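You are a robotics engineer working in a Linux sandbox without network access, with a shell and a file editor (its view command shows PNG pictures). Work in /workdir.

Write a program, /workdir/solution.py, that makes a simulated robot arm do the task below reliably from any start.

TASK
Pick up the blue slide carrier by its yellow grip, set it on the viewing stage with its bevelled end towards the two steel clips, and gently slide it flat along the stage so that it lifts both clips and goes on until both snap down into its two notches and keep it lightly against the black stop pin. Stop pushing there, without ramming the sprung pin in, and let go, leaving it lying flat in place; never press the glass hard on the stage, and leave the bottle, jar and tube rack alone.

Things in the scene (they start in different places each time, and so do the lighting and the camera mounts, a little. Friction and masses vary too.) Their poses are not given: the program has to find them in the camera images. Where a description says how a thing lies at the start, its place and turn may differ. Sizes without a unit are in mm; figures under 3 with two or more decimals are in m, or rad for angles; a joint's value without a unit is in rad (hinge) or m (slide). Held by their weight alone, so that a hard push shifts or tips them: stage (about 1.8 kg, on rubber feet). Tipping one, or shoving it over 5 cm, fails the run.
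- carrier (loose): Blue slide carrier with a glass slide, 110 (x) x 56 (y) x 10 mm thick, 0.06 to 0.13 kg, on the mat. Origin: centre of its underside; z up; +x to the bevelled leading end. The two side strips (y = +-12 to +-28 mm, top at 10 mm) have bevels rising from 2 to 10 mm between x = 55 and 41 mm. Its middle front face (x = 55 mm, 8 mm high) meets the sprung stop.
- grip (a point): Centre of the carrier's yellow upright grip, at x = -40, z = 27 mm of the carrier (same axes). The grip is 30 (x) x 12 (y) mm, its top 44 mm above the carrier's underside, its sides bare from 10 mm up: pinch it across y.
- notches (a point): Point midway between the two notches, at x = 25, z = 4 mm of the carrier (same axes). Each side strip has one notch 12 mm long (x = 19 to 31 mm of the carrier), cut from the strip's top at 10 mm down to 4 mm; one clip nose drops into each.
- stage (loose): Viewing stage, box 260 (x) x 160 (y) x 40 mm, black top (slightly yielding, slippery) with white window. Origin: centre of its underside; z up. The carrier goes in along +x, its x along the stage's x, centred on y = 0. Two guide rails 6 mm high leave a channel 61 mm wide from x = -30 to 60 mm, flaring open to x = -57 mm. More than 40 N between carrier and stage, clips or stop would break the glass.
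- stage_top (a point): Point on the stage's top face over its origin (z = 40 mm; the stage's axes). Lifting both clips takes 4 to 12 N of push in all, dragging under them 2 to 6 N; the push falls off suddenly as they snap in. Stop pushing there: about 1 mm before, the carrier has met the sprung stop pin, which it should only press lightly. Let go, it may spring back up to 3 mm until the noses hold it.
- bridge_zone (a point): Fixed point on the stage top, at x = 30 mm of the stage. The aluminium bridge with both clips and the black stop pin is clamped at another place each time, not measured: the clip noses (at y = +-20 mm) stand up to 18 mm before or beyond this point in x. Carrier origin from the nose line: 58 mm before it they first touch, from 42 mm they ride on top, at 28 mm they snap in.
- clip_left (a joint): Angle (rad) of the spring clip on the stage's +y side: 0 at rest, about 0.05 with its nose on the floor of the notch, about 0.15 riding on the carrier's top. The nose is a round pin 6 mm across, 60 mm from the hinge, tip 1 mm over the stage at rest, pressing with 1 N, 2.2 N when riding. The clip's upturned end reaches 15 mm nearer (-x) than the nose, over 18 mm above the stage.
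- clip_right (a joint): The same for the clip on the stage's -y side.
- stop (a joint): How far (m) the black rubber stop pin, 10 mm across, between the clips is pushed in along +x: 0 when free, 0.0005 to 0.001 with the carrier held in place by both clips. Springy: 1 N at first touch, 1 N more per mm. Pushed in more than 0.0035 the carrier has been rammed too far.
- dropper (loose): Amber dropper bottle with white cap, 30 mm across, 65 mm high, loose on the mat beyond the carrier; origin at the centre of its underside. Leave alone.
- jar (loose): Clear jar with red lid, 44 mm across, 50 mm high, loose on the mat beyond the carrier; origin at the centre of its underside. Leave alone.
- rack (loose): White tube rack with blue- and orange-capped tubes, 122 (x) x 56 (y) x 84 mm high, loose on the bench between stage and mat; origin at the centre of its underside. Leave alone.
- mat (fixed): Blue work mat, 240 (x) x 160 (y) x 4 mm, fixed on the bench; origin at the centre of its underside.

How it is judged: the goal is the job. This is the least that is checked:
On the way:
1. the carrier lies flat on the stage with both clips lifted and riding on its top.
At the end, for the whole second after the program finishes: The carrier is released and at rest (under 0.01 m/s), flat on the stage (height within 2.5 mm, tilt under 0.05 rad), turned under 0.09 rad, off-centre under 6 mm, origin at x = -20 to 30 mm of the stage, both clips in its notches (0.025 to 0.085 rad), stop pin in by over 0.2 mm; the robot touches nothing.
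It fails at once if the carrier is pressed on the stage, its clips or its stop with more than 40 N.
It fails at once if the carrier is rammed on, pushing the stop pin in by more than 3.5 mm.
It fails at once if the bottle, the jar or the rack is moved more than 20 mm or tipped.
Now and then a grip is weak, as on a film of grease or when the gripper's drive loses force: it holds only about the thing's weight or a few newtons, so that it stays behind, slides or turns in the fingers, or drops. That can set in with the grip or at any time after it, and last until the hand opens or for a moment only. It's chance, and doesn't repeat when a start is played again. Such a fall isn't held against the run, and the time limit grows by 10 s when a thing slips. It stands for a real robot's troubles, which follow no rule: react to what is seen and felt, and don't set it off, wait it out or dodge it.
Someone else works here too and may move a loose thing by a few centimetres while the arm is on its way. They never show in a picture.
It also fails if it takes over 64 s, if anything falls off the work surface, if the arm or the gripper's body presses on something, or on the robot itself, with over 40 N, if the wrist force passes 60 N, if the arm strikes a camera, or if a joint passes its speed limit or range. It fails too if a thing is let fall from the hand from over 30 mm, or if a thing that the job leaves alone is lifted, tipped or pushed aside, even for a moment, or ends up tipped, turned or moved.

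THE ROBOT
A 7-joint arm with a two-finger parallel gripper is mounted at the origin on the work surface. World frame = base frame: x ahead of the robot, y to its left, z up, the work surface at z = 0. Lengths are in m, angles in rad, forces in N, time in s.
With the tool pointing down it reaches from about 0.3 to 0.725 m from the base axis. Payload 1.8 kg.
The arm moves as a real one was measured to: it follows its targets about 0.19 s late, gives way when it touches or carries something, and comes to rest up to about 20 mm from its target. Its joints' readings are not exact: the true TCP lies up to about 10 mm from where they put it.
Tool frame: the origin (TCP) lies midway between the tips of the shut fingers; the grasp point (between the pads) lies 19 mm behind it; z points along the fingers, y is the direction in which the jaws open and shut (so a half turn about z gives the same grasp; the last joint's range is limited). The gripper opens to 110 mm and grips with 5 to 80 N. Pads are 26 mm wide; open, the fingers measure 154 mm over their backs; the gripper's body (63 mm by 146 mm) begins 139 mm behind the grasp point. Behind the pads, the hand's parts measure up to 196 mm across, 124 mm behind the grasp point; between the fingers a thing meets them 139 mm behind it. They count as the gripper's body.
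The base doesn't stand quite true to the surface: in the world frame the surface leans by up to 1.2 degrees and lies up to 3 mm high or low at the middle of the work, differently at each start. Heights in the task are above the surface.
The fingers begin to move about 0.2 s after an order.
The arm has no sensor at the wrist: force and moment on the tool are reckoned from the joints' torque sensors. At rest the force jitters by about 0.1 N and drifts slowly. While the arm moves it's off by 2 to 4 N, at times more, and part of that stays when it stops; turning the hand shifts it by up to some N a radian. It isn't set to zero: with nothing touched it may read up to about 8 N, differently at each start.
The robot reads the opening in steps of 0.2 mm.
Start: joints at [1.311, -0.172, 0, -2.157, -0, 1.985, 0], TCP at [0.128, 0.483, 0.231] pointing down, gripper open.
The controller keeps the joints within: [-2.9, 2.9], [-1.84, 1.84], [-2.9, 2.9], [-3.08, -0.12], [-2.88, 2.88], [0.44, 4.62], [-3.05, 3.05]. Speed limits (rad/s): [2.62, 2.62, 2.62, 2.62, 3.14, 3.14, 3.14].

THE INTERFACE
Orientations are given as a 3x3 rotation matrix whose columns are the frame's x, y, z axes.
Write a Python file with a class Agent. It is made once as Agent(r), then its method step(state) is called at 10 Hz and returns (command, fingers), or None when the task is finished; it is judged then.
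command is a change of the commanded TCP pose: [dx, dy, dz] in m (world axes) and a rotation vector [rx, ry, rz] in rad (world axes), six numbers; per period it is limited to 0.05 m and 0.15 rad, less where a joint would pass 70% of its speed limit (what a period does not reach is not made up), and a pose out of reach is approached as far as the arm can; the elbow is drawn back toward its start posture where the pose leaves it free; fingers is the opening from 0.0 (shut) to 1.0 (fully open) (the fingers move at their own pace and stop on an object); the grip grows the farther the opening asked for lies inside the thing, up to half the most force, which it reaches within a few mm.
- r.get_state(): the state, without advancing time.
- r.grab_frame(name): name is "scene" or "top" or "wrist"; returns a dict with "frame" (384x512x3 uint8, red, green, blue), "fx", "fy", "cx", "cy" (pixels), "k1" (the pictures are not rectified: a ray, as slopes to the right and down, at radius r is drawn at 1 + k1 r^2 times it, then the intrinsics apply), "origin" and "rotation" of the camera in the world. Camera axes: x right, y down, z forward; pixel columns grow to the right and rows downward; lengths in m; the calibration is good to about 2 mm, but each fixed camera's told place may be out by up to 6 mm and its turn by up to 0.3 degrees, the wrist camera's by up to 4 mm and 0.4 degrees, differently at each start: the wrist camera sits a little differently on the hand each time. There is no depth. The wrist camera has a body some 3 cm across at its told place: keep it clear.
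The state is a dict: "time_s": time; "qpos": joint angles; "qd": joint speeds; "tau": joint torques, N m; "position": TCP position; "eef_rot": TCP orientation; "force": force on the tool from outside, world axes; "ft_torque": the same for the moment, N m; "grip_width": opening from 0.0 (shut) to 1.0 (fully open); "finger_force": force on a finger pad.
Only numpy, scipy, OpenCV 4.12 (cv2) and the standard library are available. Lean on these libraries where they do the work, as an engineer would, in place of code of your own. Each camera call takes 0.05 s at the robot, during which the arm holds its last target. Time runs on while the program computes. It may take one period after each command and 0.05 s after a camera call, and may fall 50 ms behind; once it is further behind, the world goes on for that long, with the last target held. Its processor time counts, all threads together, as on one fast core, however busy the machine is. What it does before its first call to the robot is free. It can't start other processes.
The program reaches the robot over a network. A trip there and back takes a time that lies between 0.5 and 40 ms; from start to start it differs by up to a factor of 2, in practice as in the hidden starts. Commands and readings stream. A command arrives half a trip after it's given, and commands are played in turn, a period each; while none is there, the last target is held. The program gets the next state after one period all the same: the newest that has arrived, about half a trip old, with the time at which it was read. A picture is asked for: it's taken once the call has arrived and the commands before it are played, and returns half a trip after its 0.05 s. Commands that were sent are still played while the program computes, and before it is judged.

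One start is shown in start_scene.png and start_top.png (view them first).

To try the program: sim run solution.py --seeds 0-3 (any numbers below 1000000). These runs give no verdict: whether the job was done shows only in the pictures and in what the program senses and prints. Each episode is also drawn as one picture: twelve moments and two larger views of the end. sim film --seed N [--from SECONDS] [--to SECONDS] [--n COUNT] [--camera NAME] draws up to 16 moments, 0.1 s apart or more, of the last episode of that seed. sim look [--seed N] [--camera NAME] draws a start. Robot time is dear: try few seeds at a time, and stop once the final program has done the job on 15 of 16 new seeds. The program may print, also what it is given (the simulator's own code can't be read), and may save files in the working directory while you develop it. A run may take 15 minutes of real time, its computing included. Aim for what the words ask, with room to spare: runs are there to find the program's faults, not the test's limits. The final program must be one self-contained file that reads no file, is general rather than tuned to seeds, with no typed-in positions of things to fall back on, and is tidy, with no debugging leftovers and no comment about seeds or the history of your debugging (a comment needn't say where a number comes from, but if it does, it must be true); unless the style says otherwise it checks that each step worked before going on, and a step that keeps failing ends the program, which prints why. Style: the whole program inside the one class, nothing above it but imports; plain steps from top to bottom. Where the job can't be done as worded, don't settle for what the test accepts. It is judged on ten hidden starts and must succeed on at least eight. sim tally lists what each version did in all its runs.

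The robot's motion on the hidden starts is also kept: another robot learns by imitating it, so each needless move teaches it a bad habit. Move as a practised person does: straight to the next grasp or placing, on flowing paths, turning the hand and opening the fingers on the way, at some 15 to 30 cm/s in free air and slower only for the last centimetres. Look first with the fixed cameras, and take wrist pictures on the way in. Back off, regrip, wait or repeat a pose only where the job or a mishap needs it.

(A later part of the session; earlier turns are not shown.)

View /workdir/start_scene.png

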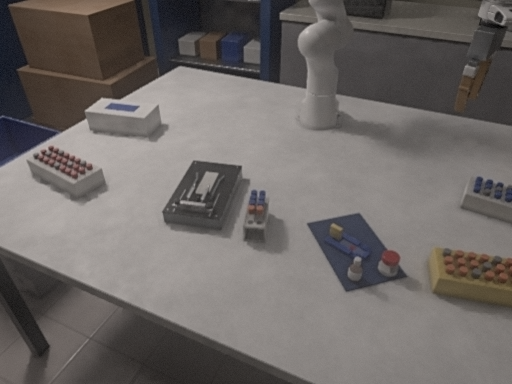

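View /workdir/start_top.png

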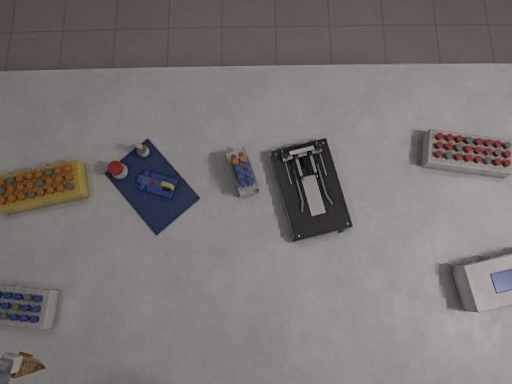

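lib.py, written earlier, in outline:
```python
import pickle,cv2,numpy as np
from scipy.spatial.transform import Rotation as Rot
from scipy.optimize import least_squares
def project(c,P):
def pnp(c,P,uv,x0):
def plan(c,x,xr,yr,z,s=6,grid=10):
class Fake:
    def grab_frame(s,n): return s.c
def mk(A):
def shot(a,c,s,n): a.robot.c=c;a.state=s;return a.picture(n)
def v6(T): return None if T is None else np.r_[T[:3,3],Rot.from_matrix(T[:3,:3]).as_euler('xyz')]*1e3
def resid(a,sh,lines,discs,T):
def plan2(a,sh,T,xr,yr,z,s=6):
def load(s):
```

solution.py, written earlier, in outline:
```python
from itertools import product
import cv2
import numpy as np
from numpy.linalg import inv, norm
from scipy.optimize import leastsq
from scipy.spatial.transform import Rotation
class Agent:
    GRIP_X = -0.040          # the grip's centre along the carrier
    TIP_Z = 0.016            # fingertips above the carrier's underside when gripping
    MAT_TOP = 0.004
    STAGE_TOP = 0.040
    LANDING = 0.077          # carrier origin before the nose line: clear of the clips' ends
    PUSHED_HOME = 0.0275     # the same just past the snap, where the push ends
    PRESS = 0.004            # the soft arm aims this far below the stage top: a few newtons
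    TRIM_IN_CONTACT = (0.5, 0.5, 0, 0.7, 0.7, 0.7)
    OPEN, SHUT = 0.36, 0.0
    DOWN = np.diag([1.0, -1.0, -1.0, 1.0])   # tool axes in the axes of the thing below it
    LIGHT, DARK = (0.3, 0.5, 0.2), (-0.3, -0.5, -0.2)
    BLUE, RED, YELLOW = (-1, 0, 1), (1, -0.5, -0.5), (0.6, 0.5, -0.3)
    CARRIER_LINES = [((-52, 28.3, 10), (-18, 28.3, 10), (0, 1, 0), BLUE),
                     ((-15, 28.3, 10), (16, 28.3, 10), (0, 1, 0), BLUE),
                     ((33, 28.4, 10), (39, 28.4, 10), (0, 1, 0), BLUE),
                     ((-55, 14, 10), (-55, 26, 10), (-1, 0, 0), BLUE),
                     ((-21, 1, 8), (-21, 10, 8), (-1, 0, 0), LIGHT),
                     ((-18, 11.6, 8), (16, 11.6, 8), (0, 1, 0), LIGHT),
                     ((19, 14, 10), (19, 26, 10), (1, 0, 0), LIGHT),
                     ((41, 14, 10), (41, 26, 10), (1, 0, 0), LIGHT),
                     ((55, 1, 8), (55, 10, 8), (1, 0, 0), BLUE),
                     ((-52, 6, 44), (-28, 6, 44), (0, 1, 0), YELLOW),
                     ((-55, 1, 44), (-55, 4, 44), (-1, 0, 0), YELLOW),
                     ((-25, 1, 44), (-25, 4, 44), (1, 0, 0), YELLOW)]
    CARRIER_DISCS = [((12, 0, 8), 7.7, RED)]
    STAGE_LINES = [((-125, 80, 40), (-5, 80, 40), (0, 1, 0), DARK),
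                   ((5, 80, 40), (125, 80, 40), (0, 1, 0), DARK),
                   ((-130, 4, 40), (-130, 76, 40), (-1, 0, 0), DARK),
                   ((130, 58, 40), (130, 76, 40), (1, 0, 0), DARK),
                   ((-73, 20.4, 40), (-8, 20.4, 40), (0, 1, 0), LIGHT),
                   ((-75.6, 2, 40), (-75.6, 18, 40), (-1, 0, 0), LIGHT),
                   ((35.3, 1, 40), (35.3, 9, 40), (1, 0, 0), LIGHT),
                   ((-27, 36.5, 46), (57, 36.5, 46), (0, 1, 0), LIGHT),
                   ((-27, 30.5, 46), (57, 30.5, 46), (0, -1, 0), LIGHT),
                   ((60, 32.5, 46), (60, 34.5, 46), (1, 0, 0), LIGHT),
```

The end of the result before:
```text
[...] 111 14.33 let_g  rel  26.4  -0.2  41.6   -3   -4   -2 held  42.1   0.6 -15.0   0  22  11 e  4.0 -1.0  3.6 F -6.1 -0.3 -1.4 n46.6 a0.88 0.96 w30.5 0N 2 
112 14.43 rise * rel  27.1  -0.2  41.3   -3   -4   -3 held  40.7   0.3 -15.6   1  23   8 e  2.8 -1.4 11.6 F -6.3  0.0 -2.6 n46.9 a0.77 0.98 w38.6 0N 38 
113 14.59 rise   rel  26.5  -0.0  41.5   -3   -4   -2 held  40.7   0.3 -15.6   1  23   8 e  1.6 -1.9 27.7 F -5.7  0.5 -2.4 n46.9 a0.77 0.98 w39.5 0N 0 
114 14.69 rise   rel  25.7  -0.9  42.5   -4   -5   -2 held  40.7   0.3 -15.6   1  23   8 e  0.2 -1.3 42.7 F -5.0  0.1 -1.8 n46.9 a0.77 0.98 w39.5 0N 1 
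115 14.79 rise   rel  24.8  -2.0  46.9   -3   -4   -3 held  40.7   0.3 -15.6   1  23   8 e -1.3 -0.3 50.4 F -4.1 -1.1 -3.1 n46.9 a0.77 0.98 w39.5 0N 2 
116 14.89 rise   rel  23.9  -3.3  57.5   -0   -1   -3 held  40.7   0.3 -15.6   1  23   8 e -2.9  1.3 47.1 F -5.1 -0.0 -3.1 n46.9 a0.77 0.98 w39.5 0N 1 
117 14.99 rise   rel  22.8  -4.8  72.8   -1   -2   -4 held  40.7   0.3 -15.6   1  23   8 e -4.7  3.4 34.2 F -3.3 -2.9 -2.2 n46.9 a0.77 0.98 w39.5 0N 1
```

```bash
cd /workdir; cat > m6.py <<'E'
from lib import *
from solution import Agent
a=mk(Agent); rows=[]
for s,ids in ((4,(107,110)),(0,(121,129)),(1,(99,112))):
    L,S=load(s); r=[]
    for k in ids:
        i,n,c,st=[x for x in S if x[0]==k][0]; l=L[i];a.mount=l['mount'];sh=shot(a,c,st,n)
        sh['frame']=sh['frame']*np.float32(.85)
        r.append(plan2(a,sh,l['stage']@a.pose((L[ids[0]]['noses'],0,0)),(-20,90),(-30,30),61,8))
    rows.append(np.hstack(r))
cv2.imwrite('v.png',np.vstack(rows)[...,::-1])
E
python3 m6.py
```

View /workdir/v.png

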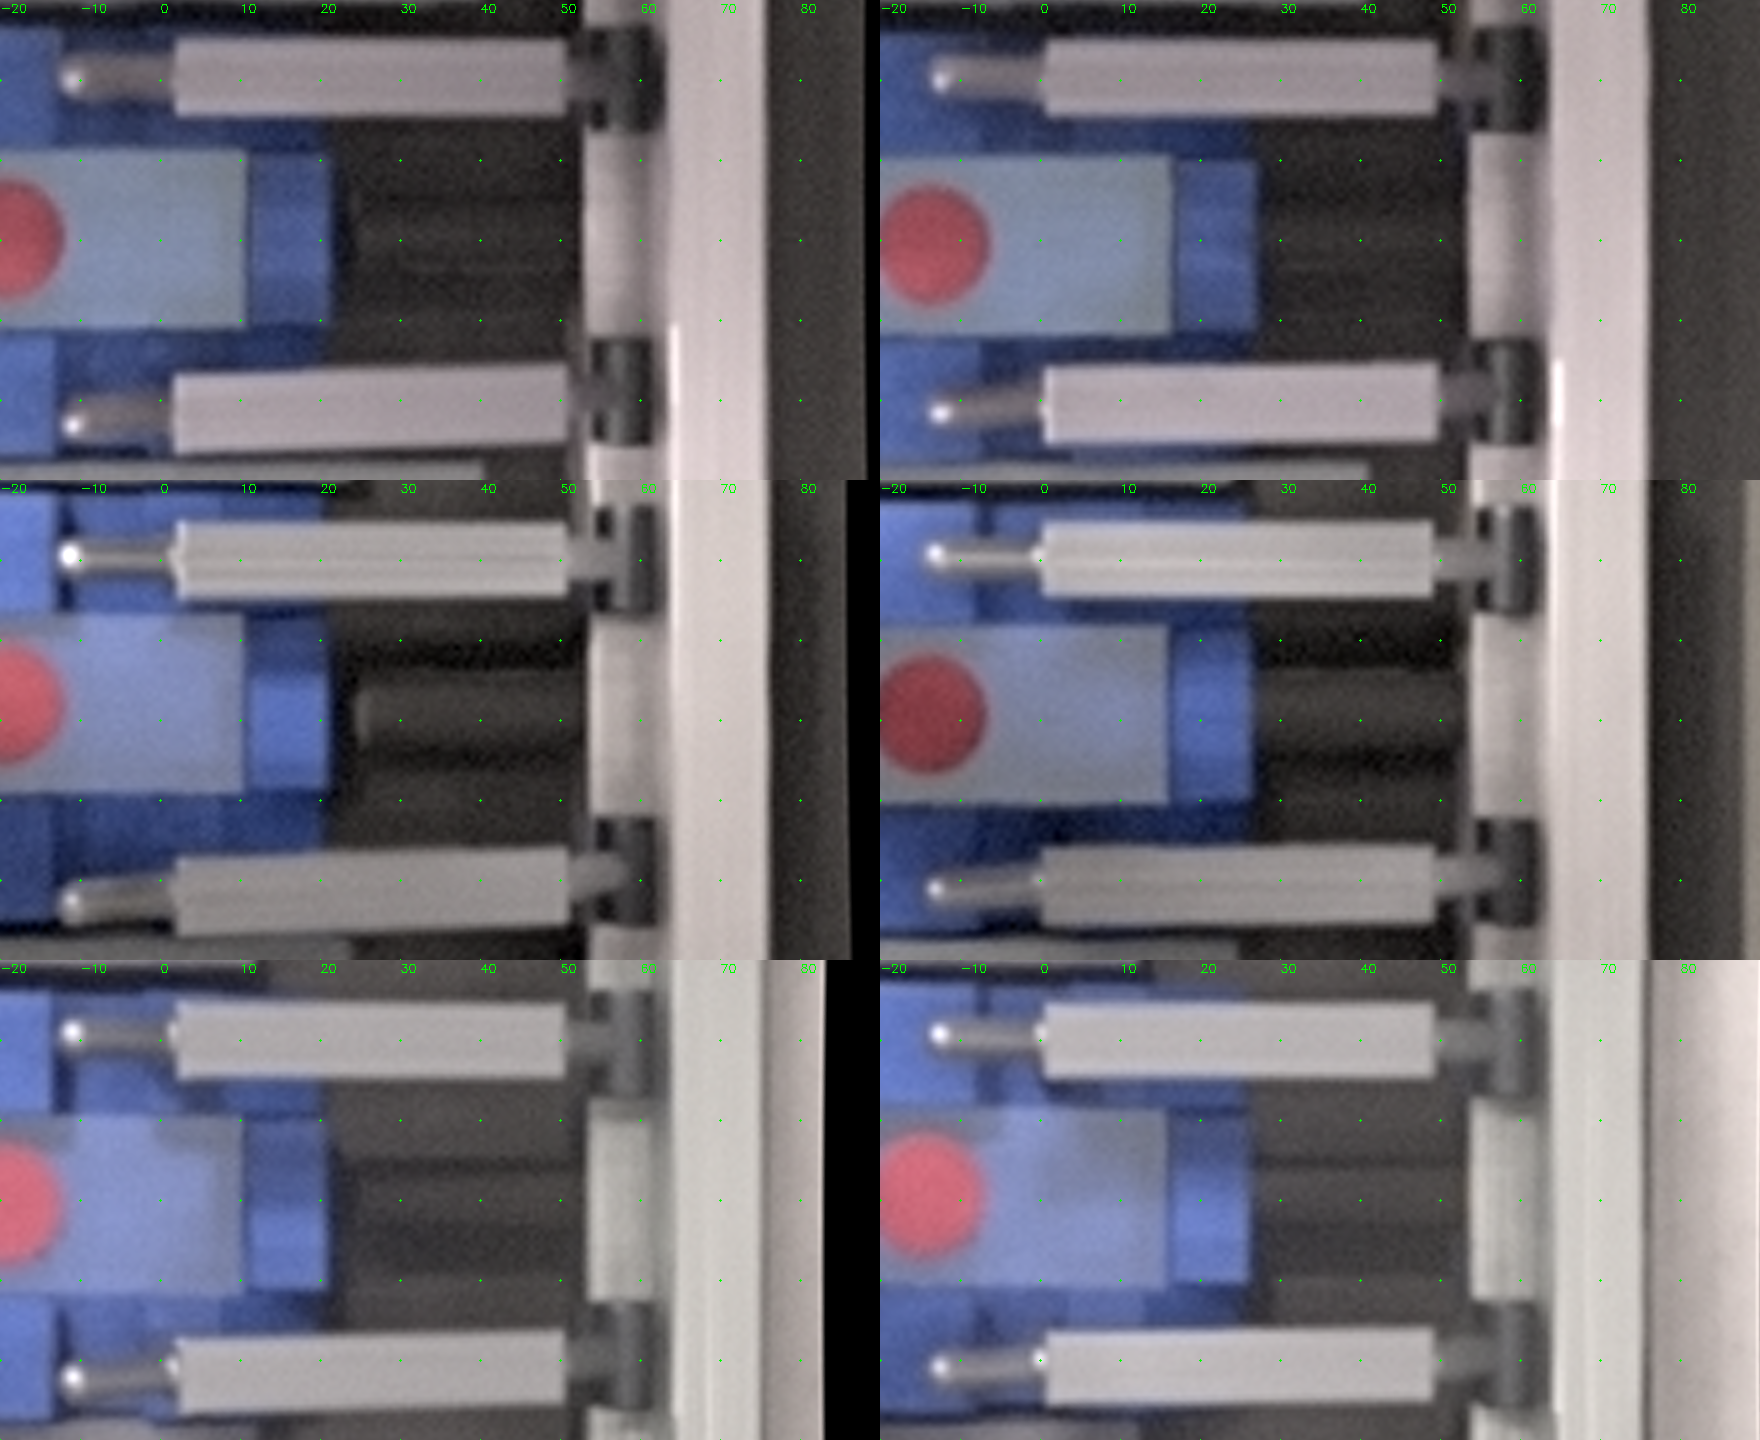

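```bash
cd /workdir; cat > m7.py <<'E'
from lib import *
from solution import Agent
import sys
a=mk(Agent);LI=a.LIGHT
BL=[((55.3,1,53),(55.3,11,53),(-1,0,0),LI),((55.3,29,53),(55.3,45,53),(-1,0,0),LI),((60,15,76),(60,25,76),(-1,0,0),LI),((71.1,2,76),(71.1,30,76),(1,0,0),LI)]
ends=[((48.3,15.7,61.3),(48.3,17,61.3),(1,0,0),LI),((48.3,23,61.3),(48.3,24.3,61.3),(1,0,0),LI),((-.3,23,61.3),(-.3,24.3,61.3),(-1,0,0),LI),((-.3,15.7,61.3),(-.3,17,61.3),(-1,0,0),LI)]
leaf=a.edge_model(ends)
for s in sys.argv[1:]:
  L,S=load(s);print('seed',s)
  for i,n,c,st in S:
    l=L[i]
    if n!='wrist' or l['phase'] not in('slide','let_go','rise'): continue
    d=(l['noses']-(inv(l['stage'])@l['carrier'])[0,3])*1e3
    if d>42 and i%4 or (s=='4' and 110<i<120):continue
    a.mount=l['mount'];sh=shot(a,c,st,n);B=l['stage']@a.pose((l['noses'],0,0));out=[]
    for m in np.split(leaf,2):
        h=np.array([.060,0,.050]);T=B@a.pose(h); mm=m-np.r_[h,np.zeros(6)]
        F,ag=a.fit(sh,mm,T@a.pose(rotvec=(0,.1,0)),(1e-5,1e-5,1e-5,1e-5,.1,1e-5),(3,2)); out+=[a.rotvec(inv(T)@F)[1]*100,ag]
    print(i,'%.1f n%.1f'%(d,l['noses']*1e3),np.array(out),resid(a,sh,BL,[],B),resid(a,sh,a.CARRIER_LINES[:9],a.CARRIER_DISCS,l['carrier']))
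E
python3 m7.py 4 0 1
```

```text
seed 4
88 74.4 n16.9 [10.  0. 10.  0.] [nan nan nan nan] [-0.32 -0.2  -0.31   nan -0.47 -0.35  0.2  -0.03 -0.12 -0.13]
92 69.3 n16.9 [10.  0. 10.  0.] [nan nan nan nan] [-0.35 -0.19  0.06   nan -0.55 -0.3  -0.09 -0.09 -0.15 -0.02]
96 60.8 n17.1 [10.  0. 10.  0.] [1.42 1.28  nan  nan] [-0.33 -0.24 -0.2    nan -0.69 -0.26 -0.15  0.01 -0.2  -0.05]
100 55.4 n17.0 [10.  0. 10.  0.] [1.07 1.13  nan  nan] [-0.37 -0.16 -0.29   nan -0.79 -0.31  0.11 -0.32 -0.18 -0.06]
104 46.0 n17.1 [9.71 1.   9.48 1.  ] [0.72 0.76  nan  nan] [-0.41 -0.17 -0.22   nan -0.8  -0.13 -0.17 -0.03 -0.02  0.02]
106 39.7 n17.3 [13.23  1.   12.06  1.  ] [ 0.58  0.62   nan -1.52] [-0.41 -0.16  0.52   nan -0.82 -0.18 -0.16 -0.25 -0.05 -0.02]
107 32.6 n16.9 [13.65  1.   12.88  0.62] [ 0.68  0.46  1.19 -0.71] [-0.37 -0.24  0.59   nan -0.67 -0.2  -0.48 -0.38 -0.   -0.09]
108 26.8 n16.8 [8.1 1.  7.5 1. ] [-0.03 -0.05  0.37  0.06] [-0.34 -0.22  0.55   nan -0.54 -0.07 -0.42 -0.35 -0.07 -0.08]
108 26.8 n16.8 [8.11 1.   7.73 1.  ] [-0.05 -0.03  0.34  0.06] [-0.32 -0.21  0.58   nan -0.6  -0.04 -0.35 -0.36  0.03 -0.07]
109 26.8 n16.8 [8.14 1.   7.76 1.  ] [-0.03 -0.04  0.34  0.08] [-0.33 -0.2   0.57   nan -0.55 -0.08 -0.17 -0.29 -0.   -0.12]
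110 26.8 n16.8 [8.27 1.   7.79 1.  ] [-0.06 -0.05  0.32  0.08] [-0.31 -0.2   0.59   nan -0.57 -0.09 -0.3  -0.31 -0.02 -0.06]
120 27.6 n16.6 [8.58 1.   8.83 1.  ] [ 0.08 -0.12 -0.08  0.36] [-0.21 -0.07  0.51  0.06 -0.15 -0.07 -0.46 -0.19 -0.2  -0.05]
121 27.6 n16.6 [8.4  1.   8.66 1.  ] [ 0.08 -0.12  0.02  0.36] [-0.22 -0.05  0.59  0.04 -0.06 -0.05 -0.4  -0.07 -0.15 -0.1 ]
122 27.7 n16.6 [7.95 1.   8.41 1.  ] [ 0.16 -0.07  0.11  0.31] [-0.18 -0.07  0.49  0.04 -0.08 -0.07 -0.41  0.08 -0.15 -0.07]
123 27.7 n16.6 [7.92 1.   8.52 1.  ] [ 0.13 -0.08  0.1   0.32] [-0.15 -0.06  0.51  0.1  -0.09 -0.06 -0.41 -0.16 -0.09 -0.08]
132 27.8 n16.8 [5.44 1.   7.27 0.5 ] [ 0.36  0.42 -0.45  1.47] [-0.02  0.01  0.7  -0.   -0.01 -0.01 -0.8  -0.17 -0.2  -0.05]
seed 0
104 75.2 n34.9 [10.  0. 10.  0.] [nan nan nan nan] [ 0.19  0.1  -0.12   nan -0.06 -0.08 -0.29  0.03 -0.09  0.01]
108 58.2 n34.8 [5.38 0.75 4.75 0.75] [0.01 0.    nan  nan] [ 0.13  0.05 -0.17   nan -0.09 -0.03 -0.35 -0.01 -0.04  0.  ]
112 51.9 n34.9 [7.67 1.   6.79 0.88] [-0.01 -0.02   nan   nan] [ 0.17  0.14  0.04   nan -0.08 -0.03 -0.34 -0.07  0.07  0.04]
116 41.0 n35.3 [15.28  1.   15.41  0.75] [0.02 0.02 0.74  nan] [ 0.09  0.11 -0.2    nan -0.06 -0.2  -0.31 -0.32  0.12  0.04]
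117 36.8 n35.2 [16.35  1.   16.82  1.  ] [-0.03  0.21  0.48  0.02] [ 0.26  0.18 -0.01   nan -0.03 -0.06 -0.26 -0.27  0.05  0.05]
118 33.6 n35.3 [15.87  1.   16.37  1.  ] [0.19 0.23 0.44 0.09] [ 0.3   0.17 -0.01   nan -0.01 -0.04 -0.68 -0.55  0.05 -0.  ]
119 33.0 n35.3 [15.34  1.   16.05  1.  ] [0.14 0.16 0.33 0.07] [ 0.31  0.21  0.     nan -0.01 -0.   -0.58 -0.57  0.04  0.05]
120 33.0 n35.2 [15.38  1.   16.25  1.  ] [0.21 0.17 0.33 0.08] [ 0.3   0.28  0.02   nan -0.01 -0.01 -0.51 -0.47  0.06  0.03]
121 33.0 n35.2 [15.75  1.   16.21  1.  ] [0.18 0.19 0.31 0.09] [ 0.28  0.19  0.03   nan -0.06 -0.06 -0.47 -0.45  0.02  0.04]
122 32.9 n35.3 [15.78  1.   15.9   1.  ] [-0.04  0.27  0.34  0.05] [ 0.29  0.16  0.07   nan -0.04 -0.02 -0.6  -0.44  0.04  0.06]
123 32.1 n35.3 [14.15  1.   14.82  1.  ] [0.05 0.09 0.39 0.04] [ 0.34  0.19 -0.     nan -0.08 -0.01 -0.33 -0.45 -0.01  0.03]
124 28.8 n35.4 [ 9.99  1.   10.44  1.  ] [0.36 0.41 0.48 0.2 ] [ 0.35  0.12  0.29   nan -0.03  0.04 -0.44 -0.32 -0.09  0.  ]
125 27.3 n35.4 [4.64 0.88 5.6  1.  ] [0.42 0.43 0.25 0.2 ] [ 0.27  0.16  0.17   nan -0.07 -0.   -0.24 -0.29 -0.04  0.06]
129 28.4 n35.8 [0.75 1.   1.84 1.  ] [1.03 1.07 0.5  0.18] [ 0.07  0.21  0.96  0.09 -0.09 -0.03 -0.42  0.54 -0.04 -0.13]
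seed 1
84 76.9 n47.3 [10.  0. 10.  0.] [nan nan nan nan] [-0.14  0.16 -0.02   nan -0.21 -0.54 -0.28 -0.04 -0.    0.14]
88 60.3 n47.3 [ 3.58  1.   10.    0.  ] [0.13 0.11  nan  nan] [-0.06  0.04 -0.08   nan -0.21 -0.48 -0.29 -0.06  0.13  0.21]
92 53.4 n47.5 [5.56 1.   5.96 1.  ] [ 0.02 -0.02   nan   nan] [-0.24  0.07  0.01   nan -0.17 -0.25 -0.07 -0.1  -0.01  0.15]
96 43.8 n47.6 [13.25  1.   14.14  1.  ] [-0.07  0.06  1.04   nan] [-0.24 -0.07  0.17   nan -0.11 -0.06 -0.16 -0.07  0.1   0.22]
98 38.8 n47.5 [15.41  1.   15.9   1.  ] [ 0.07 -0.02  0.66   nan] [-0.24 -0.05  0.16   nan -0.12 -0.1  -0.18 -0.73  0.04  0.15]
99 33.0 n47.5 [14.97  1.   15.24  1.  ] [ 0.01  0.16  0.46 -1.6 ] [-0.2  -0.05  0.56   nan -0.12 -0.06 -0.45 -0.33 -0.02  0.13]
100 30.9 n47.5 [15.01  1.   14.68  1.  ] [-0.07  0.05  0.15 -1.24] [-0.12 -0.01  0.69   nan -0.16 -0.05 -0.32 -0.47  0.01  0.15]
101 30.9 n47.5 [14.47  1.   14.56  1.  ] [-0.03  0.01  0.22 -1.26] [-0.18 -0.05  0.77   nan -0.15 -0.07 -0.25 -0.2  -0.01  0.19]
102 30.8 n47.4 [15.22  1.   15.12  1.  ] [-0.16 -0.08  0.13 -1.13] [-0.15 -0.04  0.67   nan -0.14 -0.14 -0.2  -0.46 -0.04  0.15]
103 30.8 n47.4 [15.    1.   14.91  1.  ] [-0.09 -0.04  0.17 -1.17] [-0.1  -0.02  0.54   nan -0.15 -0.12 -0.27 -0.37 -0.02  0.2 ]
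104 30.8 n47.4 [15.06  1.   15.    1.  ] [-0.11 -0.04  0.15 -1.15] [-0.15  0.    0.71   nan -0.13 -0.18 -0.17 -0.38 -0.01  0.15]
105 30.8 n47.4 [14.8   1.   15.09  1.  ] [-0.16 -0.09  0.2  -1.15] [-0.17 -0.02  0.68   nan -0.13 -0.17 -0.25 -0.17 -0.03  0.15]
106 30.6 n47.4 [14.62  1.   15.45  1.  ] [-0.25 -0.18  0.15 -1.25] [-0.11 -0.03  0.73   nan -0.11 -0.2  -0.26 -0.47 -0.05  0.16]
107 28.4 n47.4 [ 7.61  1.   11.74  1.  ] [-0.06 -0.07  0.09 -0.98] [ 0.05  0.12  0.38   nan -0.06 -0.09 -0.46 -0.61 -0.13  0.14]
108 26.8 n46.6 [11.68  1.   11.62  1.  ] [-1.02 -0.93 -0.89 -0.16] [ 0.1   0.12  0.82   nan -0.13 -0.26 -0.38 -0.4  -0.18  0.12]
112 27.1 n46.9 [10.53  1.    9.96  1.  ] [-0.59 -0.64 -0.65 -0.11] [ 0.04  0.11  0.74  0.16 -0.09 -0.05 -0.45 -0.25 -0.21  0.08]
```

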